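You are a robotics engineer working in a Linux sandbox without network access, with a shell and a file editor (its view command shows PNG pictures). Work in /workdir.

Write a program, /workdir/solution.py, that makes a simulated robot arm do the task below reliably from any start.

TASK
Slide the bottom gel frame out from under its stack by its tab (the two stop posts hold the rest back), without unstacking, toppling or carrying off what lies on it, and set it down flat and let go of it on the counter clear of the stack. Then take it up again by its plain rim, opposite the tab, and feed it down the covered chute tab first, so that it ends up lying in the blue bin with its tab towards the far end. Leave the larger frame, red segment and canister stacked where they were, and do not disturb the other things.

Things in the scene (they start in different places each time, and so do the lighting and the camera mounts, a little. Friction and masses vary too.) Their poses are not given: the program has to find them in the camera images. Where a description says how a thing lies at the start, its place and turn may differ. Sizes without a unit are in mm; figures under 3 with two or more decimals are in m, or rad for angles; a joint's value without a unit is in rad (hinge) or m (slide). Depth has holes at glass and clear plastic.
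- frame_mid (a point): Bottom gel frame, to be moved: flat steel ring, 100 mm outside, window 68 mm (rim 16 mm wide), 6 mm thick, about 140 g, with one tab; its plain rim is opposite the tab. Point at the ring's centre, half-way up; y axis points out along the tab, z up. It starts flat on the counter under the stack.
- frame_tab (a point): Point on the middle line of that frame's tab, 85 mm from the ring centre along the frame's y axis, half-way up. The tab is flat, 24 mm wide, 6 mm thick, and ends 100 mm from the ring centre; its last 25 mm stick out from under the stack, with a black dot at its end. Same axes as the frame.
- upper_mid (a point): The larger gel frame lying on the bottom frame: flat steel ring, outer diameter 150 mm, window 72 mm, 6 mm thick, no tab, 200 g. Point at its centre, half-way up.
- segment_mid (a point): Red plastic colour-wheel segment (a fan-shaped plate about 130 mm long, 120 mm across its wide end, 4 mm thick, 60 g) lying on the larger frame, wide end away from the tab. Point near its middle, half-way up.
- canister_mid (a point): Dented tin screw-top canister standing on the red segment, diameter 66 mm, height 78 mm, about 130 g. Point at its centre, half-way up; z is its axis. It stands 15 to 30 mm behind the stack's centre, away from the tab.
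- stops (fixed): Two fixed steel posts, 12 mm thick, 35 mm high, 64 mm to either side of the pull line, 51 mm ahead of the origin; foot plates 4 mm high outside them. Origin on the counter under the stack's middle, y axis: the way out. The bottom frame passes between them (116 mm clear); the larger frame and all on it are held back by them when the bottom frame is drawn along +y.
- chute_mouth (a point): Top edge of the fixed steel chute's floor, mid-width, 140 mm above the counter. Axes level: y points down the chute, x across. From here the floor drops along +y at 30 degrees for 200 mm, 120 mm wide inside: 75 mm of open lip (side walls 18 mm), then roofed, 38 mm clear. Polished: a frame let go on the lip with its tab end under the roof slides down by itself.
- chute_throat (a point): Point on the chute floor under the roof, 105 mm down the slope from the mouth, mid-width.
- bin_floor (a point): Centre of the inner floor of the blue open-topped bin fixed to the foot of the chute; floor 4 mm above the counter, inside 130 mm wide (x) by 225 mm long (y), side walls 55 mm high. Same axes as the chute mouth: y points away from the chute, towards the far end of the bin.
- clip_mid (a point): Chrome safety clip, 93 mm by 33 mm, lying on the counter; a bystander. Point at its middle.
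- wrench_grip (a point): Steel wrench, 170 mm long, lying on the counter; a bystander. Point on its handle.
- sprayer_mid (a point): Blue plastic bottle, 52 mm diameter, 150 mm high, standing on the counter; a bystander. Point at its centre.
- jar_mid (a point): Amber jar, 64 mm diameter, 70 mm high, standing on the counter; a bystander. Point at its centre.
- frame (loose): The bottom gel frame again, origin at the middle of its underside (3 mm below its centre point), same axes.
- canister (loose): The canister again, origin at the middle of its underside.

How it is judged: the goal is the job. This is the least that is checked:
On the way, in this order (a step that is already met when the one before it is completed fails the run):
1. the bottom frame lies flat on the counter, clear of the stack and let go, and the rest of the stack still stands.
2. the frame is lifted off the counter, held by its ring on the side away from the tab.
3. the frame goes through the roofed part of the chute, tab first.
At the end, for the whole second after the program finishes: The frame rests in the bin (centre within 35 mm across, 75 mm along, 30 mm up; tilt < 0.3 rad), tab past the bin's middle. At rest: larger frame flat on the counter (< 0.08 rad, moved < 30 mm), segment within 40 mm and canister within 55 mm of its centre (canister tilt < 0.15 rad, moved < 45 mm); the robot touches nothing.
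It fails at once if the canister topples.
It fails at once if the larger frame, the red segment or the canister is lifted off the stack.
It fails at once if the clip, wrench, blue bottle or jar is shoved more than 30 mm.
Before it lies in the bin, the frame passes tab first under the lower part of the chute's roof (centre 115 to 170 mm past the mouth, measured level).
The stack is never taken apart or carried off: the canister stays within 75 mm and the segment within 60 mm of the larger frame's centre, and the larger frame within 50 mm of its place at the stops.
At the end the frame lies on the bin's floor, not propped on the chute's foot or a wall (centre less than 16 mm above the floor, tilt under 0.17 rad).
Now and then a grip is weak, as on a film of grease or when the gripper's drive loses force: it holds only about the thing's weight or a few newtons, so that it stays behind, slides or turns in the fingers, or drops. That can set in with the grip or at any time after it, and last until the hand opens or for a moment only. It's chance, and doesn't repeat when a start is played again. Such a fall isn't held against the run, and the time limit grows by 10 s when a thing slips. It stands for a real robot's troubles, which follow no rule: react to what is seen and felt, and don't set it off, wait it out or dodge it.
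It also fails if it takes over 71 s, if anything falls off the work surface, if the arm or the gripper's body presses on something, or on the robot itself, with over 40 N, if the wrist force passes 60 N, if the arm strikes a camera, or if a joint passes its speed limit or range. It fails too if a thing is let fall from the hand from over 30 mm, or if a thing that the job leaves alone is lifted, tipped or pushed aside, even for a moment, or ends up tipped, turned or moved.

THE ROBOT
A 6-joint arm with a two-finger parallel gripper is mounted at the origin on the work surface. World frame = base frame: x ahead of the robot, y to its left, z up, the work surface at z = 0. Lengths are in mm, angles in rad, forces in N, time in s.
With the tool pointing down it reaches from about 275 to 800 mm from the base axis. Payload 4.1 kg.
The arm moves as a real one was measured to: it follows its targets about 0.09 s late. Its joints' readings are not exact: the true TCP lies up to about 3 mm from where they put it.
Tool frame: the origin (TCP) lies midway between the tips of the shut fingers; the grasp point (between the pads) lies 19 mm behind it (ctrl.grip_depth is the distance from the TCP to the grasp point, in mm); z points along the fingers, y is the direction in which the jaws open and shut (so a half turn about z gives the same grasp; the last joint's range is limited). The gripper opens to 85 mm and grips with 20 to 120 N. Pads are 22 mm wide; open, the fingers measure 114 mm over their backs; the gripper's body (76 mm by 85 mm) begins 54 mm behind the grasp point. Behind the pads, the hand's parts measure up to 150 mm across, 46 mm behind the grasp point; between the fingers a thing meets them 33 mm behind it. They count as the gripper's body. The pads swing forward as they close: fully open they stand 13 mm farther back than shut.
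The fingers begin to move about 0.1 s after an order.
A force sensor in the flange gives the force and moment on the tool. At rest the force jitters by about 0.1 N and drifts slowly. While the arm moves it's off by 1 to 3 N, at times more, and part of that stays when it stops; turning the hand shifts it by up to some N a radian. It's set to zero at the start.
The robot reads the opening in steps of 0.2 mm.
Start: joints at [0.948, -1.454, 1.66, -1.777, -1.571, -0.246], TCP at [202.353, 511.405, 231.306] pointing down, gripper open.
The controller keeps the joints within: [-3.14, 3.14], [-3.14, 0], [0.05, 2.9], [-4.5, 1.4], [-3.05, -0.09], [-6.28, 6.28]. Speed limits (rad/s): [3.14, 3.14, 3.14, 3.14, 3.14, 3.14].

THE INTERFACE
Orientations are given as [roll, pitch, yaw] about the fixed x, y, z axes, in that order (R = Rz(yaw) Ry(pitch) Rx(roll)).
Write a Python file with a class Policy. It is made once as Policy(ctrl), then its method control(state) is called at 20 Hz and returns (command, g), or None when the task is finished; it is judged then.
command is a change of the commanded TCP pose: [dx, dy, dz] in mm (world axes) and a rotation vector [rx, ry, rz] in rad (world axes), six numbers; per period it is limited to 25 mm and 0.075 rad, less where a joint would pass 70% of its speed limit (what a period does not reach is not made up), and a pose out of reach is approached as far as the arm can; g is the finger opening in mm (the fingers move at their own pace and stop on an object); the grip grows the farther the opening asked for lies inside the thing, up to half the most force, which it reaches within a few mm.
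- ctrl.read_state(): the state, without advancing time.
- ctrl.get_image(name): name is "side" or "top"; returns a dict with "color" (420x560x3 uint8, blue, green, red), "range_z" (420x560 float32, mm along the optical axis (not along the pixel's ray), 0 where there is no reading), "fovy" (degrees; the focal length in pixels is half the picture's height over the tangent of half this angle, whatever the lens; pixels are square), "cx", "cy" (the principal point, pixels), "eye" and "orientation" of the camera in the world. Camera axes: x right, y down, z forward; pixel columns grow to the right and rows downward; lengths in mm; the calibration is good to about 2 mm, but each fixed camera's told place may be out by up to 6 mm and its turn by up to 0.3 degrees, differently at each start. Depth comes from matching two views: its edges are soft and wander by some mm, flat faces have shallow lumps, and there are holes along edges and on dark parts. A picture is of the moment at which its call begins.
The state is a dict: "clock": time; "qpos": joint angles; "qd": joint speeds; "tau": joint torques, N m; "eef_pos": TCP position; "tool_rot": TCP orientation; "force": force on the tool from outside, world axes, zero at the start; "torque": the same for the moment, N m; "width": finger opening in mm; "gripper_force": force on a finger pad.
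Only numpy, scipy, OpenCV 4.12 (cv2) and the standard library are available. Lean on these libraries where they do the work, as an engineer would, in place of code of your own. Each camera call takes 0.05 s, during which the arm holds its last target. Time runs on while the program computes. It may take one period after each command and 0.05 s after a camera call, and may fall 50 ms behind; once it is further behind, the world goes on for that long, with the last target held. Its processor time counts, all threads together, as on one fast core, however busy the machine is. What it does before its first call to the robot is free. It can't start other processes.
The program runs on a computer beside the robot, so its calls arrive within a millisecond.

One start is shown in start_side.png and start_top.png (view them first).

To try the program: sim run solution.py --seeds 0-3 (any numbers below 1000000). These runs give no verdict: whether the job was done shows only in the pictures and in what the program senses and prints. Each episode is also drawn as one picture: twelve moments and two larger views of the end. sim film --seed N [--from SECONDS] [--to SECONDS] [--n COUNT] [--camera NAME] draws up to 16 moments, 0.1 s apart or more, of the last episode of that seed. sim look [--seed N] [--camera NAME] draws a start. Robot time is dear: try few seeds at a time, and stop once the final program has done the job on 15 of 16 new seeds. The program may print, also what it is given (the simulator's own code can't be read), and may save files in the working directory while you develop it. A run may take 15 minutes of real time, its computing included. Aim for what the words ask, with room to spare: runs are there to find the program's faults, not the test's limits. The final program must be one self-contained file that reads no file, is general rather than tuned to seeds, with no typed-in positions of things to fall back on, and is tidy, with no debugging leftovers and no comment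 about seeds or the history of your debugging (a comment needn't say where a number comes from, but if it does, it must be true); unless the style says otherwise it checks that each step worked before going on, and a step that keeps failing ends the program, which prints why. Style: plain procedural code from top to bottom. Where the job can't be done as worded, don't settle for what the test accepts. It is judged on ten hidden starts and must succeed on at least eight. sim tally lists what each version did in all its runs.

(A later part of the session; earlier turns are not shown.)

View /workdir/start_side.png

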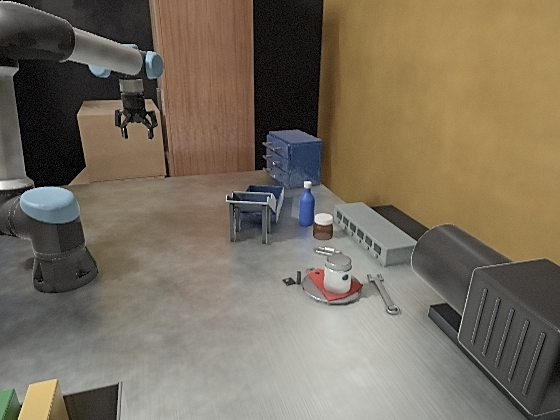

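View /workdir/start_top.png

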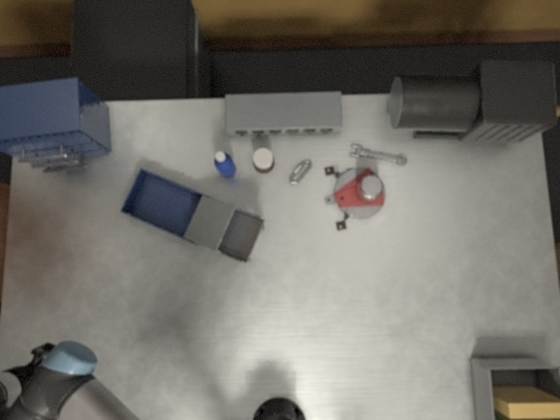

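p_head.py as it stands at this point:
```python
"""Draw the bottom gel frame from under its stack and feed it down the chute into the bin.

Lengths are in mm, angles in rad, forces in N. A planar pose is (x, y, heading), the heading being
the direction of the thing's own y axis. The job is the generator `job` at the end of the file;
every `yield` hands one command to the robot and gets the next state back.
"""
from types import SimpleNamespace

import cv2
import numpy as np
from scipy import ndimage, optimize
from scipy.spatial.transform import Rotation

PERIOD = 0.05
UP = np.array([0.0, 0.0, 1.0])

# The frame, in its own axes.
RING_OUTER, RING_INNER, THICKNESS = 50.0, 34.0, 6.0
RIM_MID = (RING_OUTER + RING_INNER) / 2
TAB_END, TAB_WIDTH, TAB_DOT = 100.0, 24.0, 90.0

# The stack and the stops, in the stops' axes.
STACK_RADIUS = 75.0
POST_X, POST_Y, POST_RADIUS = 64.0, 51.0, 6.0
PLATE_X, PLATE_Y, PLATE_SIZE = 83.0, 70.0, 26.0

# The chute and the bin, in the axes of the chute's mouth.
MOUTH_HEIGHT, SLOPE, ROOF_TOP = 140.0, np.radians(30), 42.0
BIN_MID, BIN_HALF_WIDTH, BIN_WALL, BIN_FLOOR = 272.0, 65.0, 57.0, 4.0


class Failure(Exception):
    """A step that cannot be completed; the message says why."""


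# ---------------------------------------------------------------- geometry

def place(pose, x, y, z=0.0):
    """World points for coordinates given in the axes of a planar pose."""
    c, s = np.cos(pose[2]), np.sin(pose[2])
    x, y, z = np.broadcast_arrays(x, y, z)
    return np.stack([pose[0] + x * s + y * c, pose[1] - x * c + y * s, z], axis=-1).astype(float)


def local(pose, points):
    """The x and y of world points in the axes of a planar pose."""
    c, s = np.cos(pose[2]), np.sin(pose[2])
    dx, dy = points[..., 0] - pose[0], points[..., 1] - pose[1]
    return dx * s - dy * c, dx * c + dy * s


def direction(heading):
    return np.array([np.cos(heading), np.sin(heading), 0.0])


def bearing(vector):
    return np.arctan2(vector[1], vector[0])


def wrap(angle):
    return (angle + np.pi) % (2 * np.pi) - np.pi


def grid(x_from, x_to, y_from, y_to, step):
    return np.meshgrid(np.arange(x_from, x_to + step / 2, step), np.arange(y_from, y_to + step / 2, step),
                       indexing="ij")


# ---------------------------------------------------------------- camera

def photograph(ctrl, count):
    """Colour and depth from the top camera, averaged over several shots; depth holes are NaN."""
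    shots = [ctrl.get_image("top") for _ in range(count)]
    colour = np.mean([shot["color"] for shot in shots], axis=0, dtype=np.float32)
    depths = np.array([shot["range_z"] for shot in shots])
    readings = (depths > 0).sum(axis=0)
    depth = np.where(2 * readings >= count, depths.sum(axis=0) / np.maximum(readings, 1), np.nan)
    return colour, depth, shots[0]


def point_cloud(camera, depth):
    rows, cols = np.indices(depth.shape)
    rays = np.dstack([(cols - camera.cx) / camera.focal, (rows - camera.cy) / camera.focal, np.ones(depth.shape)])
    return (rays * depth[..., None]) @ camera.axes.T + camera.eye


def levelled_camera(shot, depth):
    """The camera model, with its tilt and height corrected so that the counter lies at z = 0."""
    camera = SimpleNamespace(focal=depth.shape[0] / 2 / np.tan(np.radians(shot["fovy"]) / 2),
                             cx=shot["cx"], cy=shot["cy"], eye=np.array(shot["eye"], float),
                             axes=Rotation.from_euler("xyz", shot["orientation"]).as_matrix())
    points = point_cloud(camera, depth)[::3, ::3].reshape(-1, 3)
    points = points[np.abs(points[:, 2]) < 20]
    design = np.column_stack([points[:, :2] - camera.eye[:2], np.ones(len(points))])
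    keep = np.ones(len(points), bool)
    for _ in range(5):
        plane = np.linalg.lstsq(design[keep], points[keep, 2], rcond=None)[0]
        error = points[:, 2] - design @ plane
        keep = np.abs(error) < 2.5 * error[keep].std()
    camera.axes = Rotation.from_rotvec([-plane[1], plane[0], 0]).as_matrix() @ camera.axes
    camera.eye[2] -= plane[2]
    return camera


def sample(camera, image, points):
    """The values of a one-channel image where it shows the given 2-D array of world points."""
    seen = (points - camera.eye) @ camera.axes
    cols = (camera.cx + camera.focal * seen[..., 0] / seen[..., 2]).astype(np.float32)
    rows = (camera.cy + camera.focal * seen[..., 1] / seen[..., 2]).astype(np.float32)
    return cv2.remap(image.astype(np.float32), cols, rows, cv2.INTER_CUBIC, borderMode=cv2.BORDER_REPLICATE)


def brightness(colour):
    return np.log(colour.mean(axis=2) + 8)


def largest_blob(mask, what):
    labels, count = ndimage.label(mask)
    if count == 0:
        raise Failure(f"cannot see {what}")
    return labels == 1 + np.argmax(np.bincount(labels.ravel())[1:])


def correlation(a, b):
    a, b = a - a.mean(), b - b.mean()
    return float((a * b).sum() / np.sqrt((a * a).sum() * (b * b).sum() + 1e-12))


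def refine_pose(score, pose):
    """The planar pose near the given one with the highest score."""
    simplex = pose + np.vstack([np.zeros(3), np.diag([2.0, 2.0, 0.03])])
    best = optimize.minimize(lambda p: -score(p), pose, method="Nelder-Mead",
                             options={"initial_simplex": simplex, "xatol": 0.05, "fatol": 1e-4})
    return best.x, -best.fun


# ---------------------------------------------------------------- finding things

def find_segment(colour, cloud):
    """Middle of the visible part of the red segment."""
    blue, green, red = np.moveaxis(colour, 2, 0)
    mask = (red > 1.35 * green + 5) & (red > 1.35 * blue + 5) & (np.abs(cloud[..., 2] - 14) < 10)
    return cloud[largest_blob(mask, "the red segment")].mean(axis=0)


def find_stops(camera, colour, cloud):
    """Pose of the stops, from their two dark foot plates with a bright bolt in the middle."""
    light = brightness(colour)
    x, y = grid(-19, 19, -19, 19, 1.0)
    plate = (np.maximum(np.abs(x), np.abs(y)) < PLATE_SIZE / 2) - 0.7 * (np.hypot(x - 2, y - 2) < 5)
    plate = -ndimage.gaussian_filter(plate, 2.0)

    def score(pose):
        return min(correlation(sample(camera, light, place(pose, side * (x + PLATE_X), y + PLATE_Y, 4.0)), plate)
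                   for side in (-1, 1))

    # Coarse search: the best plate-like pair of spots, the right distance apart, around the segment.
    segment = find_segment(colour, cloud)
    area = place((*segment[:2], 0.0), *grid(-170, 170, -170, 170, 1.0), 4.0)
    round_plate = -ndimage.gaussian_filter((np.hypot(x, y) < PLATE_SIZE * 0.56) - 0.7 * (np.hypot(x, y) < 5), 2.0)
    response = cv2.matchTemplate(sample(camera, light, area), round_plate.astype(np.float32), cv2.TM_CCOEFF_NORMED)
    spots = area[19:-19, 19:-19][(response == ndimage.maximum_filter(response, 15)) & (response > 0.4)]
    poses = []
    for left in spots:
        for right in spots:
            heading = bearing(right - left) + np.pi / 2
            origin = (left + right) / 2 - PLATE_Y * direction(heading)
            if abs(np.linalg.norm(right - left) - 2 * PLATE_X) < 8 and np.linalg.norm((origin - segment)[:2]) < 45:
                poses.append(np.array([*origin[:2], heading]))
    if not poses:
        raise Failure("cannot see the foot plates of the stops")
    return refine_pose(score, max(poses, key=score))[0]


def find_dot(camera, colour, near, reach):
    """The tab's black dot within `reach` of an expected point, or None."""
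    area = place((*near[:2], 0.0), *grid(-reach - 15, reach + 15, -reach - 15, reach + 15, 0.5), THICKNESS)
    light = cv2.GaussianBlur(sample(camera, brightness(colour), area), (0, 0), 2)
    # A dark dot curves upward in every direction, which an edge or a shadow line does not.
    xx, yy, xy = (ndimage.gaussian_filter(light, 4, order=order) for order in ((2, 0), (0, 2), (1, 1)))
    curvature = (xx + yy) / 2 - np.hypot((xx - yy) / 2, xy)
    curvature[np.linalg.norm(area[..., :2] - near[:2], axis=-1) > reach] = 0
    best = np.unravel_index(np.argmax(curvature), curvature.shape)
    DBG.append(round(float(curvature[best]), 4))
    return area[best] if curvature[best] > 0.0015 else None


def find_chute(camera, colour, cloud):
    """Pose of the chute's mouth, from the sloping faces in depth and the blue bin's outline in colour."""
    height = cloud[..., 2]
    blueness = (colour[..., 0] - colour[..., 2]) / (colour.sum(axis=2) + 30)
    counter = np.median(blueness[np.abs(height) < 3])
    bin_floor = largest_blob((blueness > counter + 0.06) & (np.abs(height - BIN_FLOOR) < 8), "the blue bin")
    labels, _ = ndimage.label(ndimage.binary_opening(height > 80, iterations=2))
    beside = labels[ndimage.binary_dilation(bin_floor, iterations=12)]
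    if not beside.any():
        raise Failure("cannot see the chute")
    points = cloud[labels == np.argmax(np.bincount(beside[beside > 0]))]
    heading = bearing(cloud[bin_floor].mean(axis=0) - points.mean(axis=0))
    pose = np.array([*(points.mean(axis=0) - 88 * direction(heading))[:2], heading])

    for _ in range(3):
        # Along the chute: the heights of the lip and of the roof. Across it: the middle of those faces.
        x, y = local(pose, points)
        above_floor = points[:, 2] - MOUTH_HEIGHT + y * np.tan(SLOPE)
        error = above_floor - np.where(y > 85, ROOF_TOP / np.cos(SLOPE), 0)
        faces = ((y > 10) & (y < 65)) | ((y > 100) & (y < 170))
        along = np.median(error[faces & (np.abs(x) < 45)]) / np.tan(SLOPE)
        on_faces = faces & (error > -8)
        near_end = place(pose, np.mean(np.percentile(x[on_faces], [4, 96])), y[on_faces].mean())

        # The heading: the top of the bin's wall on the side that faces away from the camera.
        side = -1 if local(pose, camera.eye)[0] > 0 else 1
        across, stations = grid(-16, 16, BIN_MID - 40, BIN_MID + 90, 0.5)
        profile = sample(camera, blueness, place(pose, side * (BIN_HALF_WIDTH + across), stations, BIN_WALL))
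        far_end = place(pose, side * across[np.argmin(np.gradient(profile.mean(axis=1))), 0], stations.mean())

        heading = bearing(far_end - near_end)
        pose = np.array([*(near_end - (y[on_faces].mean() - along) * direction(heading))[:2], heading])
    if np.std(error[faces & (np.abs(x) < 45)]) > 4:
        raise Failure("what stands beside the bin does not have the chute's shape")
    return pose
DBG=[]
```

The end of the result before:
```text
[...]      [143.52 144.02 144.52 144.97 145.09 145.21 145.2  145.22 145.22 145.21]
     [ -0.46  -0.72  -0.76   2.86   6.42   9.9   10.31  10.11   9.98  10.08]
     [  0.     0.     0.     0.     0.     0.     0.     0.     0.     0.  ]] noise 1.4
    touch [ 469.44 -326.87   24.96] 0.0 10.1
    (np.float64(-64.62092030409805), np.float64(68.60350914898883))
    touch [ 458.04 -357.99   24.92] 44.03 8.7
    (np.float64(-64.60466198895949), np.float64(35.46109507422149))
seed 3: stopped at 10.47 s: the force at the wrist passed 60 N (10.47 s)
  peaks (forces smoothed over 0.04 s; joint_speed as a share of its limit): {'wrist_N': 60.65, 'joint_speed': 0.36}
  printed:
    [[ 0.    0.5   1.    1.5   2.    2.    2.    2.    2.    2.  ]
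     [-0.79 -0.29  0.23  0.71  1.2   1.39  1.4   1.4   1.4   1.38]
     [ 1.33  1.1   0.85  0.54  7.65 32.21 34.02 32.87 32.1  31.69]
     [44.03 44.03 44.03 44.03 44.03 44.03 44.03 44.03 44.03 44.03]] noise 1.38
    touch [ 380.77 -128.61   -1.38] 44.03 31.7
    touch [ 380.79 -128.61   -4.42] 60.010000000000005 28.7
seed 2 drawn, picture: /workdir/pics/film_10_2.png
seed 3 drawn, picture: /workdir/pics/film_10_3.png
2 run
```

```bash
cd /workdir; python3 - <<'E'
s=open('p_head.py').read()
s=s.replace("DBG=[]\n","").replace("    DBG.append(round(float(curvature[best]), 4))\n","")
s=s.replace("100.0, 24.0, 90.0","100.0, 24.0, 91.0")
s=s.replace('''

class Failure(''','''
# Ways to hold the frame: the place and the jaws' heading in the frame's axes, the width of what lies
# between the pads, and the opening with which the fingers come down around it.
TAB_GRIP = SimpleNamespace(x=0.0, y=91.0, jaws=np.pi / 2, width=TAB_WIDTH, opening=42.0)
RIM_GRIPS = [SimpleNamespace(x=RIM_MID * np.sin(turn), y=-RIM_MID * np.cos(turn), jaws=turn,
                             width=RING_OUTER - RING_INNER, opening=40.0)
             for turn in np.radians([0, 45, -45, 90, -90, 120, -120])]
PLAIN_RIM_GRIP = RIM_GRIPS[0]

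TRAVEL_HEIGHT = 215.0
ATTEMPTS = 4


class Mishap(Exception):
    """Something went wrong that a fresh look and another try can put right."""


class Failure(''')
s+='''

def find_obstacles(camera, colour, cloud):
    """Points on everything that stands or lies on the counter."""
    height = np.nan_to_num(cloud[..., 2])
    light = brightness(colour)
    contrast = cv2.GaussianBlur(np.abs(light - cv2.GaussianBlur(light, (0, 0), 2)), (0, 0), 1.5)
    smooth = cv2.GaussianBlur(height, (0, 0), 1)
    # Flat things hardly stand out from the lumps in the depth, so they must show in colour as well.
    mask = ((smooth > 8) | ((smooth > 2.5) & (contrast > 0.025))) & np.isfinite(cloud[..., 2])
    return cloud[::2, ::2][mask[::2, ::2]]


def survey(camera, colour, depth):
    """Everything that the first picture tells about the scene."""
    cloud = point_cloud(camera, depth)
    stops = find_stops(camera, colour, cloud)
    obstacles = find_obstacles(camera, colour, cloud)
    x, y = local(stops, obstacles)
    on_tab = (np.abs(x) < 35) & (y > STACK_RADIUS + 3) & (y < TAB_END + 15)
    return SimpleNamespace(camera=camera, colour=colour, depth=depth, height=cloud[..., 2], stops=stops,
                           chute=find_chute(camera, colour, cloud), obstacles=obstacles[~on_tab])


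def find_frame_under_stack(scene, colour, drawn, reach):
    """Pose of a frame that is about `drawn` mm out along the pull line, from the dot on its tab."""
    dot = find_dot(scene.camera, colour, place(scene.stops, 0, TAB_DOT + drawn), reach)
    if dot is None:
        raise Failure("cannot see the dot on the tab")
    x, y = local(scene.stops, dot)
    turn = -np.arcsin(x / TAB_DOT)
    return np.array([*place(scene.stops, 0, y - TAB_DOT * np.cos(turn))[:2], scene.stops[2] + turn])


# ---------------------------------------------------------------- planning

def grip_pose(frame, grip):
    """Planar pose of the hand, with the heading along the jaws, for a grip on the frame."""
    return np.array([*place(frame, grip.x, grip.y)[:2], frame[2] + grip.jaws])


def frame_distance(x, y):
    """Signed distance from the frame's outline, window included, for points in the frame's axes."""
    ring = np.abs(np.hypot(x, y) - RIM_MID) - (RING_OUTER - RING_INNER) / 2
    tab = np.maximum(np.abs(x) - TAB_WIDTH / 2, np.maximum(RIM_MID - y, y - TAB_END))
    return np.minimum(ring, tab)


def frame_room(obstacles, frame):
    """The gap between the frame and the nearest thing beside or above it."""
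    return frame_distance(*local(frame, obstacles)).min(initial=np.inf)


def hand_room(obstacles, frame, grip):
    """The gap between the hand, down on the counter for this grip, and the nearest thing."""
    hand = grip_pose(frame, grip)
    if not 290 < np.hypot(*hand[:2]) < 760:
        return -np.inf
    x, y = local(hand, obstacles)
    tall = obstacles[:, 2] > 35
    half_x, half_y = np.where(tall, 45, 13), np.where(tall, 70, grip.opening / 2 + 15)
    return np.maximum(np.abs(x) - half_x, np.abs(y) - half_y).min(initial=np.inf)


def ready_to_lift(scene, frame, margin):
    """Whether the frame is clear of the stack and of all else, with room for the hand at its plain rim."""
    return (np.linalg.norm(frame[:2] - scene.stops[:2]) > STACK_RADIUS + RING_OUTER + 20 + margin
            and frame_room(scene.obstacles, frame) > margin
            and hand_room(scene.obstacles, frame, PLAIN_RIM_GRIP) > margin)


def between(start, end, share):
    return start + share * np.array([*(end - start)[:2], wrap(end[2] - start[2])])


def choose_resting_place(scene, frame, grip):
    """The nearest pose to which the frame can be slid with this grip and from which it can be lifted."""
    shifts = np.stack(grid(-200, 200, -200, 200, 20), axis=-1).reshape(-1, 2)
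    options = np.array([[*shift, turn] for shift in shifts for turn in (0, 0.4, -0.4, 0.8, -0.8, 1.6, -1.6)])
    near = scene.obstacles[np.linalg.norm(scene.obstacles[:, :2] - frame[:2], axis=1) < 450]
    low = near[near[:, 2] < 25]
    hand_gap = min(hand_room(near, frame, grip) - 3, 10)
    frame_gap = min(frame_room(low, frame) - 3, 10)
    for option in options[np.argsort(np.hypot(np.hypot(*options[:, :2].T), 120 * options[:, 2]))]:
        goal = frame + option
        if ready_to_lift(scene, goal, 25) and hand_room(near, goal, grip) > 20 and all(
                hand_room(near, pose, grip) > hand_gap and frame_room(low, pose) > frame_gap
                for pose in (between(frame, goal, share) for share in np.linspace(0.1, 0.9, 7))):
            return goal
    raise Failure("no free place on the counter to lay the frame")


# ---------------------------------------------------------------- moving the arm

def step(arm, position, turn):
    """One control period towards a TCP pose. Raises a Mishap if what the hand holds has left it."""
    command = np.concatenate([position - arm.position, (turn * arm.turn.inv()).as_rotvec()])
    arm.position, arm.turn = position, turn
    arm.state = yield command, arm.opening
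    if arm.holding and arm.state["width"] < arm.holding.width - 3:
        arm.holding = None
        raise Mishap("the frame slipped out of the fingers")


def wait(arm, seconds):
    for _ in range(round(seconds / PERIOD)):
        yield from step(arm, arm.position, arm.turn)


def shares(distance, angle, speed):
    """The share of a smooth move that is done after each period; `speed` is its top speed."""
    seconds = np.pi / 2 * max(distance / speed, angle / 1.3, 0.12)
    count = int(np.ceil(seconds / PERIOD))
    return (1 - np.cos(np.pi * np.arange(1, count + 1) / count)) / 2


def move(arm, position, turn=None, speed=400.0, force_limit=20.0):
    """A straight move that is given up, with a step back, if the tool runs into something."""
    start, start_turn, start_force = arm.position, arm.turn, arm.state["force"]
    swing = np.zeros(3) if turn is None else (turn * start_turn.inv()).as_rotvec()
    trail = [(start, start_turn)] * 4
    for share in shares(np.linalg.norm(position - start), np.linalg.norm(swing), speed):
        trail.append((start + share * (position - start), Rotation.from_rotvec(share * swing) * start_turn))
        yield from step(arm, *trail[-1])
        push = arm.state["force"] - start_force
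        if np.linalg.norm(push) > force_limit and push @ (position - start) < 0:
            yield from step(arm, *trail[-3])
            yield from step(arm, *trail[-5])
            raise Mishap("the hand ran into something")


def touch(arm, way, reach, speed):
    """Creep along a unit vector until something is felt; returns the TCP position at the contact."""
    yield from wait(arm, 0.15)
    pushes = [-arm.state["force"] @ way] * 8
    for _ in range(round(reach / speed / PERIOD)):
        yield from step(arm, arm.position + way * speed * PERIOD, arm.turn)
        pushes.append(-arm.state["force"] @ way)
        if pushes[-1] - np.median(pushes[-9:]) > 3.5:
            contact = arm.state["eef_pos"] - 0.2 * way
            yield from step(arm, arm.position + way * ((contact - arm.position) @ way), arm.turn)
            return contact
    raise Mishap("felt nothing where a surface should be")


def set_fingers(arm, opening):
    """Order an opening and wait until the fingers have stopped."""
    arm.opening = opening
    yield from wait(arm, 0.2)
    for _ in range(30):
        before = arm.state["width"]
        yield from wait(arm, PERIOD)
        if abs(arm.state["width"] - before) < 0.3:
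            return


def upright(jaws):
    """Orientation of the tool pointing down, with the jaws along a heading."""
    return Rotation.from_matrix(np.column_stack([np.cross(direction(jaws), -UP), direction(jaws), -UP]))


def nearest_upright(arm, jaws):
    """Of the two upright orientations that give the same grasp, the one with less to turn."""
    return min(upright(jaws), upright(jaws + np.pi), key=lambda turn: (turn * arm.turn.inv()).magnitude())


def travel(arm, scene, position, turn):
    """Go to a pose, high enough to pass over whatever stands near the way."""
    way = (position - arm.position)[:2]
    offsets = scene.obstacles[:, :2] - arm.position[:2]
    along = np.clip(offsets @ way / (way @ way + 1e-9), 0, 1)
    beside = np.linalg.norm(offsets - along[:, None] * way, axis=1) < 90
    height = min(scene.obstacles[beside, 2].max(initial=0) + 25, TRAVEL_HEIGHT)
    if arm.position[2] < height:
        yield from move(arm, np.array([*arm.position[:2], height]))
    yield from move(arm, np.array([*position[:2], max(height, position[2])]), turn, speed=480)
    if position[2] < height:
        yield from move(arm, position)


# ---------------------------------------------------------------- the steps of the job

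def feel_post(arm, scene):
    """Touch a stop post from two sides; returns how far it really is from where the camera puts it."""
    stops = scene.stops
    side = min((-1, 1), key=lambda s: np.linalg.norm(place(stops, s * POST_X, POST_Y)))
    outward, ahead = side * direction(stops[2] - np.pi / 2), direction(stops[2])
    post = place(stops, side * POST_X, POST_Y, 27.0)
    arm.opening = 40.0
    yield from travel(arm, scene, post + 17 * UP, nearest_upright(arm, stops[2] + np.pi / 2))
    yield from move(arm, post, speed=50, force_limit=8)
    contact = yield from touch(arm, outward, 28, 12)
    across = (contact - post) @ outward - (arm.state["width"] / 2 - POST_RADIUS)

    # The side of the shut fingers, half a pad's width from the TCP, gives the other direction.
    post = post + across * outward
    yield from move(arm, post + 4 * outward + 29 * ahead)
    arm.opening = 0.0
    yield from move(arm, post + 29 * ahead)
    yield from set_fingers(arm, 0.0)
    contact = yield from touch(arm, -ahead, 26, 12)
    along = (contact - post) @ ahead - (POST_RADIUS + 11)
    yield from move(arm, post + (along + 30) * ahead + 15 * UP)
    return across * outward + along * ahead


def take_hold(arm, frame, grip):
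    """From just above the grip: feel for the counter, back off a little and close the fingers."""
    above = np.array([*grip_pose(frame, grip)[:2], arm.counter + 8])
    yield from move(arm, above, speed=120, force_limit=10)
    contact = yield from touch(arm, -UP, 15, 6)
    if contact[2] > arm.counter + 4:
        raise Mishap("a finger came down on top of something")
    arm.counter = contact[2]
    # The tips reach about 2 mm further when shut than at this opening.
    yield from move(arm, np.array([*above[:2], arm.counter + 2.9]))
    yield from set_fingers(arm, grip.width - 8)
    log('hold',arm.state['width'],arm.counter,arm.state['force'],arm.state['gripper_force'])
    if abs(arm.state["width"] - grip.width - 1) > 3.5:
        raise Mishap(f"the fingers closed to {arm.state['width']:.1f} mm, which is not the frame")
    arm.holding = grip


def go_to_grip(arm, scene, frame, grip):
    hand = grip_pose(frame, grip)
    arm.opening = grip.opening
    yield from travel(arm, scene, np.array([*hand[:2], 30.0]), nearest_upright(arm, hand[2]))


def slide(arm, frame, goal, speed):
    """Slide the held frame over the counter, easing the hand up if it bears down on it."""
    grip, start_turn, height = arm.holding, arm.turn, arm.position[2]
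    turn = wrap(goal[2] - frame[2])
    travelled = np.linalg.norm(goal[:2] - frame[:2]) + abs(turn) * TAB_END
    for share in shares(travelled, abs(turn), speed):
        push = arm.state["force"] - arm.free_force
        if np.linalg.norm(push[:2]) > 25:
            raise Mishap("the frame is caught on something")
        if push[2] > 5:
            height += 0.1
        hand = grip_pose(between(frame, goal, share), grip)
        yield from step(arm, np.array([*hand[:2], height]), Rotation.from_rotvec(share * turn * UP) * start_turn)
        TR.append([*push,arm.state['width'],height])
    log('slide',np.round(TR[::5],1).T); TR.clear()


def let_go(arm):
    """Open the fingers where the frame lies and lift them clear of it."""
    arm.holding = None
    yield from wait(arm, 0.1)
    yield from set_fingers(arm, 38.0)
    yield from move(arm, arm.position + 25 * UP, speed=200)


def step_aside_and_look(ctrl, arm, scene):
    """Swing the arm out of the top camera's way and take a picture."""
    yield from travel(arm, scene, np.array([*(340 * direction(bearing(scene.stops) - 0.4))[:2], max(arm.position[2],120)]),
                      nearest_upright(arm, bearing(arm.turn.apply([0, 1, 0]))))
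    yield from wait(arm, 0.1)
    colour, depth, _ = photograph(ctrl, 6)
    dump(scene,colour,depth)
    return colour, depth


def on_chute(scene, down, above):
    """The point on the chute's middle plane `down` mm down the slope and `above` mm off its floor."""
    return place(scene.chute, 0, down * np.cos(SLOPE) + above * np.sin(SLOPE),
                 MOUTH_HEIGHT - down * np.sin(SLOPE) + above * np.cos(SLOPE))


def feed_chute(arm, scene, frame):
    """Carry the held frame to the lip, slip its tab under the roof, lay it on the floor and let go."""
    normal = on_chute(scene, 0, 1) - on_chute(scene, 0, 0)
    tilt = Rotation.from_rotvec(SLOPE * direction(scene.chute[2] + np.pi / 2))
    turn = tilt * Rotation.from_rotvec(wrap(scene.chute[2] - frame[2]) * UP) * arm.turn
    yield from move(arm, arm.position + 10 * UP, speed=60)
    yield from move(arm, np.array([*arm.position[:2], 185.0]), speed=300)
    yield from move(arm, on_chute(scene, -85, 14) + 25 * UP, turn, speed=300)
    yield from move(arm, on_chute(scene, -75, 12), speed=120, force_limit=8)
    yield from move(arm, on_chute(scene, 5, 8), speed=120, force_limit=8)
    c=yield from touch(arm, -normal, 16, 8)
    log('lip',(c-on_chute(scene,0,0))@normal,arm.state['width'],arm.state['clock'])
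    arm.holding = None
    yield from set_fingers(arm, 40.0)
    yield from move(arm, arm.position + 60 * normal, speed=250)


def job(ctrl, state):
    arm = SimpleNamespace(state=state, position=np.array(state["eef_pos"], float), opening=state["width"],
                          turn=Rotation.from_euler("xyz", state["tool_rot"]), holding=None, counter=-1.0)
    colour, depth, shot = photograph(ctrl, 8)
    camera = levelled_camera(shot, depth)
    scene = survey(camera, colour, depth)
    off=yield from feel_post(arm, scene)
    log('offset',off,arm.state['clock'])
    camera.eye += off
    scene = survey(camera, colour, depth)
    frame = find_frame_under_stack(scene, colour, 0, 14)
    arm.opening=TAB_GRIP.opening
    yield from move(arm,np.array([*grip_pose(frame,TAB_GRIP)[:2],arm.position[2]]),nearest_upright(arm,frame[2]+np.pi/2))
    arm.free_force=arm.state['force']
    yield from take_hold(arm, frame, TAB_GRIP)
    out=np.array([*place(scene.stops,0,138)[:2],frame[2]])
    goal=choose_resting_place(scene,out,TAB_GRIP)
    log('goal',local(scene.stops,goal),goal[2]-frame[2],arm.state['clock'])
    yield from slide(arm,frame,out,70)
    yield from slide(arm,out,goal,120)
    yield from let_go(arm)
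    scene.truth=goal
    yield from step_aside_and_look(ctrl,arm,scene)
    frame=goal
    yield from go_to_grip(arm,scene,frame,PLAIN_RIM_GRIP)
    yield from take_hold(arm,frame,PLAIN_RIM_GRIP)
    yield from feed_chute(arm,scene,frame)
    yield from step_aside_and_look(ctrl,arm,scene)


class Policy:
    def __init__(self, ctrl):
        self.ctrl = ctrl
        self.steps = None

    def control(self, state):
        try:
            if self.steps is None:
                self.steps = job(self.ctrl, state)
                return next(self.steps)
            return self.steps.send(state)
        except (Failure, Mishap) as reason:
            print(f"Giving up: {reason}.")
        except StopIteration:
            pass
        return None
TR=[]
np.set_printoptions(linewidth=220,suppress=True,precision=2)
def log(*a): print(*a)
def dump(scene,c,d):
    import pickle
    pickle.dump((scene,c,d),open('/workdir/d2/%d_%d.pkl'%(scene.stops[0],len(DN)),'wb')); DN.append(0)
DN=[]
'''
open('dev.py','w').write(s)
E
mkdir -p d2; sim run dev.py --seeds 0-2
```

```text
seed 0: ran (12.5 s)
  peaks (forces smoothed over 0.04 s; joint_speed as a share of its limit): {'wrist_N': 9.77, 'joint_speed': 0.47}
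  printed:
    offset [-3.48 -0.2  -0.  ] 8.3
    hold 21.42 -0.42181953996834004 [0.11 0.12 3.35] 58.620309233665466
    Giving up: the fingers closed to 21.4 mm, which is not the frame.
seed 1: ran (12.6 s, 0.05 s of it while the program computed)
  peaks (forces smoothed over 0.04 s; joint_speed as a share of its limit): {'wrist_N': 9.13, 'joint_speed': 0.53}
  printed:
    offset [ 2.38 -1.75  0.  ] 8.4
    hold 21.25 -0.2666736300806724 [1.54 2.88 3.04] 58.87988090515137
    Giving up: the fingers closed to 21.2 mm, which is not the frame.
seed 2: ran (12.5 s)
  peaks (forces smoothed over 0.04 s; joint_speed as a share of its limit): {'wrist_N': 9.82, 'joint_speed': 0.45}
  printed:
    offset [-0.54  0.65  0.  ] 8.3
    hold 21.25 -0.24375471583991964 [ 0.38 -0.46  3.16] 58.665794134140015
    Giving up: the fingers closed to 21.2 mm, which is not the frame.
seed 0 drawn, picture: /workdir/pics/film_13_0.png
seed 1 drawn, picture: /workdir/pics/film_13_1.png
seed 2 drawn, picture: /workdir/pics/film_13_2.png
3 run
```

```bash
cd /workdir; python3 - <<'E'
s=open('dev.py').read()
s=s.replace('''    if abs(arm.state["width"] - grip.width - 1) > 3.5:''','''    # The fingers flex under load and read about 2 mm less than the thing's width.
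    if abs(arm.state["width"] - (grip.width - 2)) > 3.5:''')
s=s.replace("    arm.holding = grip\n",'    arm.holding, arm.held_width = grip, arm.state["width"]\n').replace("arm.holding.width - 3","arm.held_width - 3").replace("grip.width - 8","grip.width - 9")
open('dev.py','w').write(s)
E
sim run dev.py --seeds 0-2
```

```text
seed 0: ran (24.0 s, 0.05 s of it while the program computed)
  peaks (forces smoothed over 0.04 s; joint_speed as a share of its limit): {'wrist_N': 27.34, 'joint_speed': 0.57}
  printed:
    offset [-3.41 -0.01 -0.  ] 8.3
    hold 21.42 -0.41117205139694585 [0.11 0.13 3.35] 58.59087109565735
    goal (np.float64(-152.0338998169716), np.float64(147.25706791824769)) 0.0 11.2
    slide [[-2.5 -4.  -3.8 -2.8 -4.  -4.2 -3.6 -3.6 -3.7 -4.4 -3.4 -4.6 -3.4]
     [ 1.4 -0.4 -1.5 -1.4 -1.3 -0.5 -0.6 -1.  -0.2  0.8 -0.3  0.9  0.8]
     [ 4.1  3.7  3.8  3.6  4.3  4.3  4.3  3.6  3.9  4.1  3.4  4.   3.8]
     [21.4 21.4 21.4 21.4 21.4 21.4 21.4 21.4 21.4 21.4 21.4 21.4 21.4]
     [ 2.5  2.5  2.5  2.5  2.5  2.5  2.5  2.6  2.6  2.6  2.6  2.6  2.6]]
    slide [[-3.6 -2.7 -2.1 -2.6 -2.4 -2.8 -2.9 -3.1]
     [ 0.8  0.8  0.8  0.4  0.8  0.4  1.8  1.1]
     [ 3.9  2.7  2.7  2.8  1.1  0.1  0.   0.3]
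     [21.4 21.4 21.4 21.4 21.4 21.4 21.4 21.4]
     [ 2.6  2.6  2.6  2.6  2.6  2.6  2.6  2.6]]
    Giving up: the hand ran into something.
seed 1: ran (30.95 s, 0.05 s of it while the program computed)
  peaks (forces smoothed over 0.04 s; joint_speed as a share of its limit): {'wrist_N': 10.55, 'joint_speed': 0.6}
  printed:
    offset [ 2.38 -1.75  0.  ] 8.4
    hold 21.25 -0.2666736300806724 [1.54 2.88 3.04] 58.87988090515137
    goal (np.float64(-7.030732630910215), np.float64(182.16524423879773)) 0.0 11.3
    slide [[-2.4 -1.3 -2.1 -1.4 -1.4 -1.5 -2.  -2.2 -1.7 -1.5 -1.3 -1.9 -2.2]
     [-0.6 -2.9 -3.1 -4.1 -3.4 -2.9 -2.7 -2.3 -1.7 -1.8 -2.4 -1.7 -1.7]
     [ 3.5  2.6  1.7  1.9  2.5  2.4  1.4  1.9  1.6  1.1  0.3  1.6  1.7]
     [21.2 21.2 21.2 21.2 21.2 21.2 21.2 21.2 21.2 21.2 21.2 21.2 21.2]
     [ 2.6  2.6  2.6  2.6  2.6  2.6  2.6  2.6  2.6  2.6  2.6  2.6  2.6]]
    slide [[-2.6 -1.8 -2.6]
     [-1.6 -2.4 -0.9]
     [ 1.7  1.5  0.6]
     [21.2 21.2 21.2]
     [ 2.6  2.6  2.6]]
    hold 12.58 -0.1378198686670476 [-2.46 -0.41  2.98] 58.91629058329272
    lip 2.1907228858543877 12.58 26.7
seed 2: ran (31.71 s, 0.06 s of it while the program computed)
  peaks (forces smoothed over 0.04 s; joint_speed as a share of its limit): {'wrist_N': 10.5, 'joint_speed': 0.63}
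  printed:
    offset [-0.54  0.65  0.  ] 8.3583
    hold 21.25 -0.23896438116475255 [ 0.72 -0.83  2.96] 58.66581916809082
    goal (np.float64(-20.86337782897185), np.float64(194.2558393908185)) 0.0 11.2583
    slide [[-2.7 -3.9 -4.1 -4.2 -4.4 -3.9 -4.3 -4.  -4.4 -4.4 -3.6 -4.3 -3.3]
     [-0.4 -2.6 -2.3 -3.2 -3.4 -2.6 -2.2 -1.7 -0.8 -1.3 -1.9 -1.3 -0.8]
     [ 3.6  3.   3.7  3.5  2.6  3.2  3.4  2.8  3.7  3.6  2.6  2.8  3.2]
     [21.2 21.2 21.2 21.2 21.2 21.2 21.2 21.2 21.2 21.2 21.2 21.2 21.2]
     [ 2.7  2.7  2.7  2.7  2.7  2.7  2.7  2.7  2.7  2.7  2.7  2.7  2.7]]
    slide [[-3.6 -3.  -3.6 -4.6]
     [-0.8 -0.9 -0.5  0.1]
     [ 3.5  3.   2.9  2.8]
     [21.2 21.2 21.2 21.2]
     [ 2.7  2.7  2.7  2.7]]
    hold 12.58 -0.12721258943512603 [-2.04 -1.23  2.92] 58.856316600576974
    lip 1.4159306807162169 12.58 27.6083
seed 0 drawn, picture: /workdir/pics/film_16_0.png
seed 1 drawn, picture: /workdir/pics/film_16_1.png
seed 2 drawn, picture: /workdir/pics/film_16_2.png
3 run
```

View /workdir/pics/film_16_1.png

View /workdir/pics/film_16_0.png

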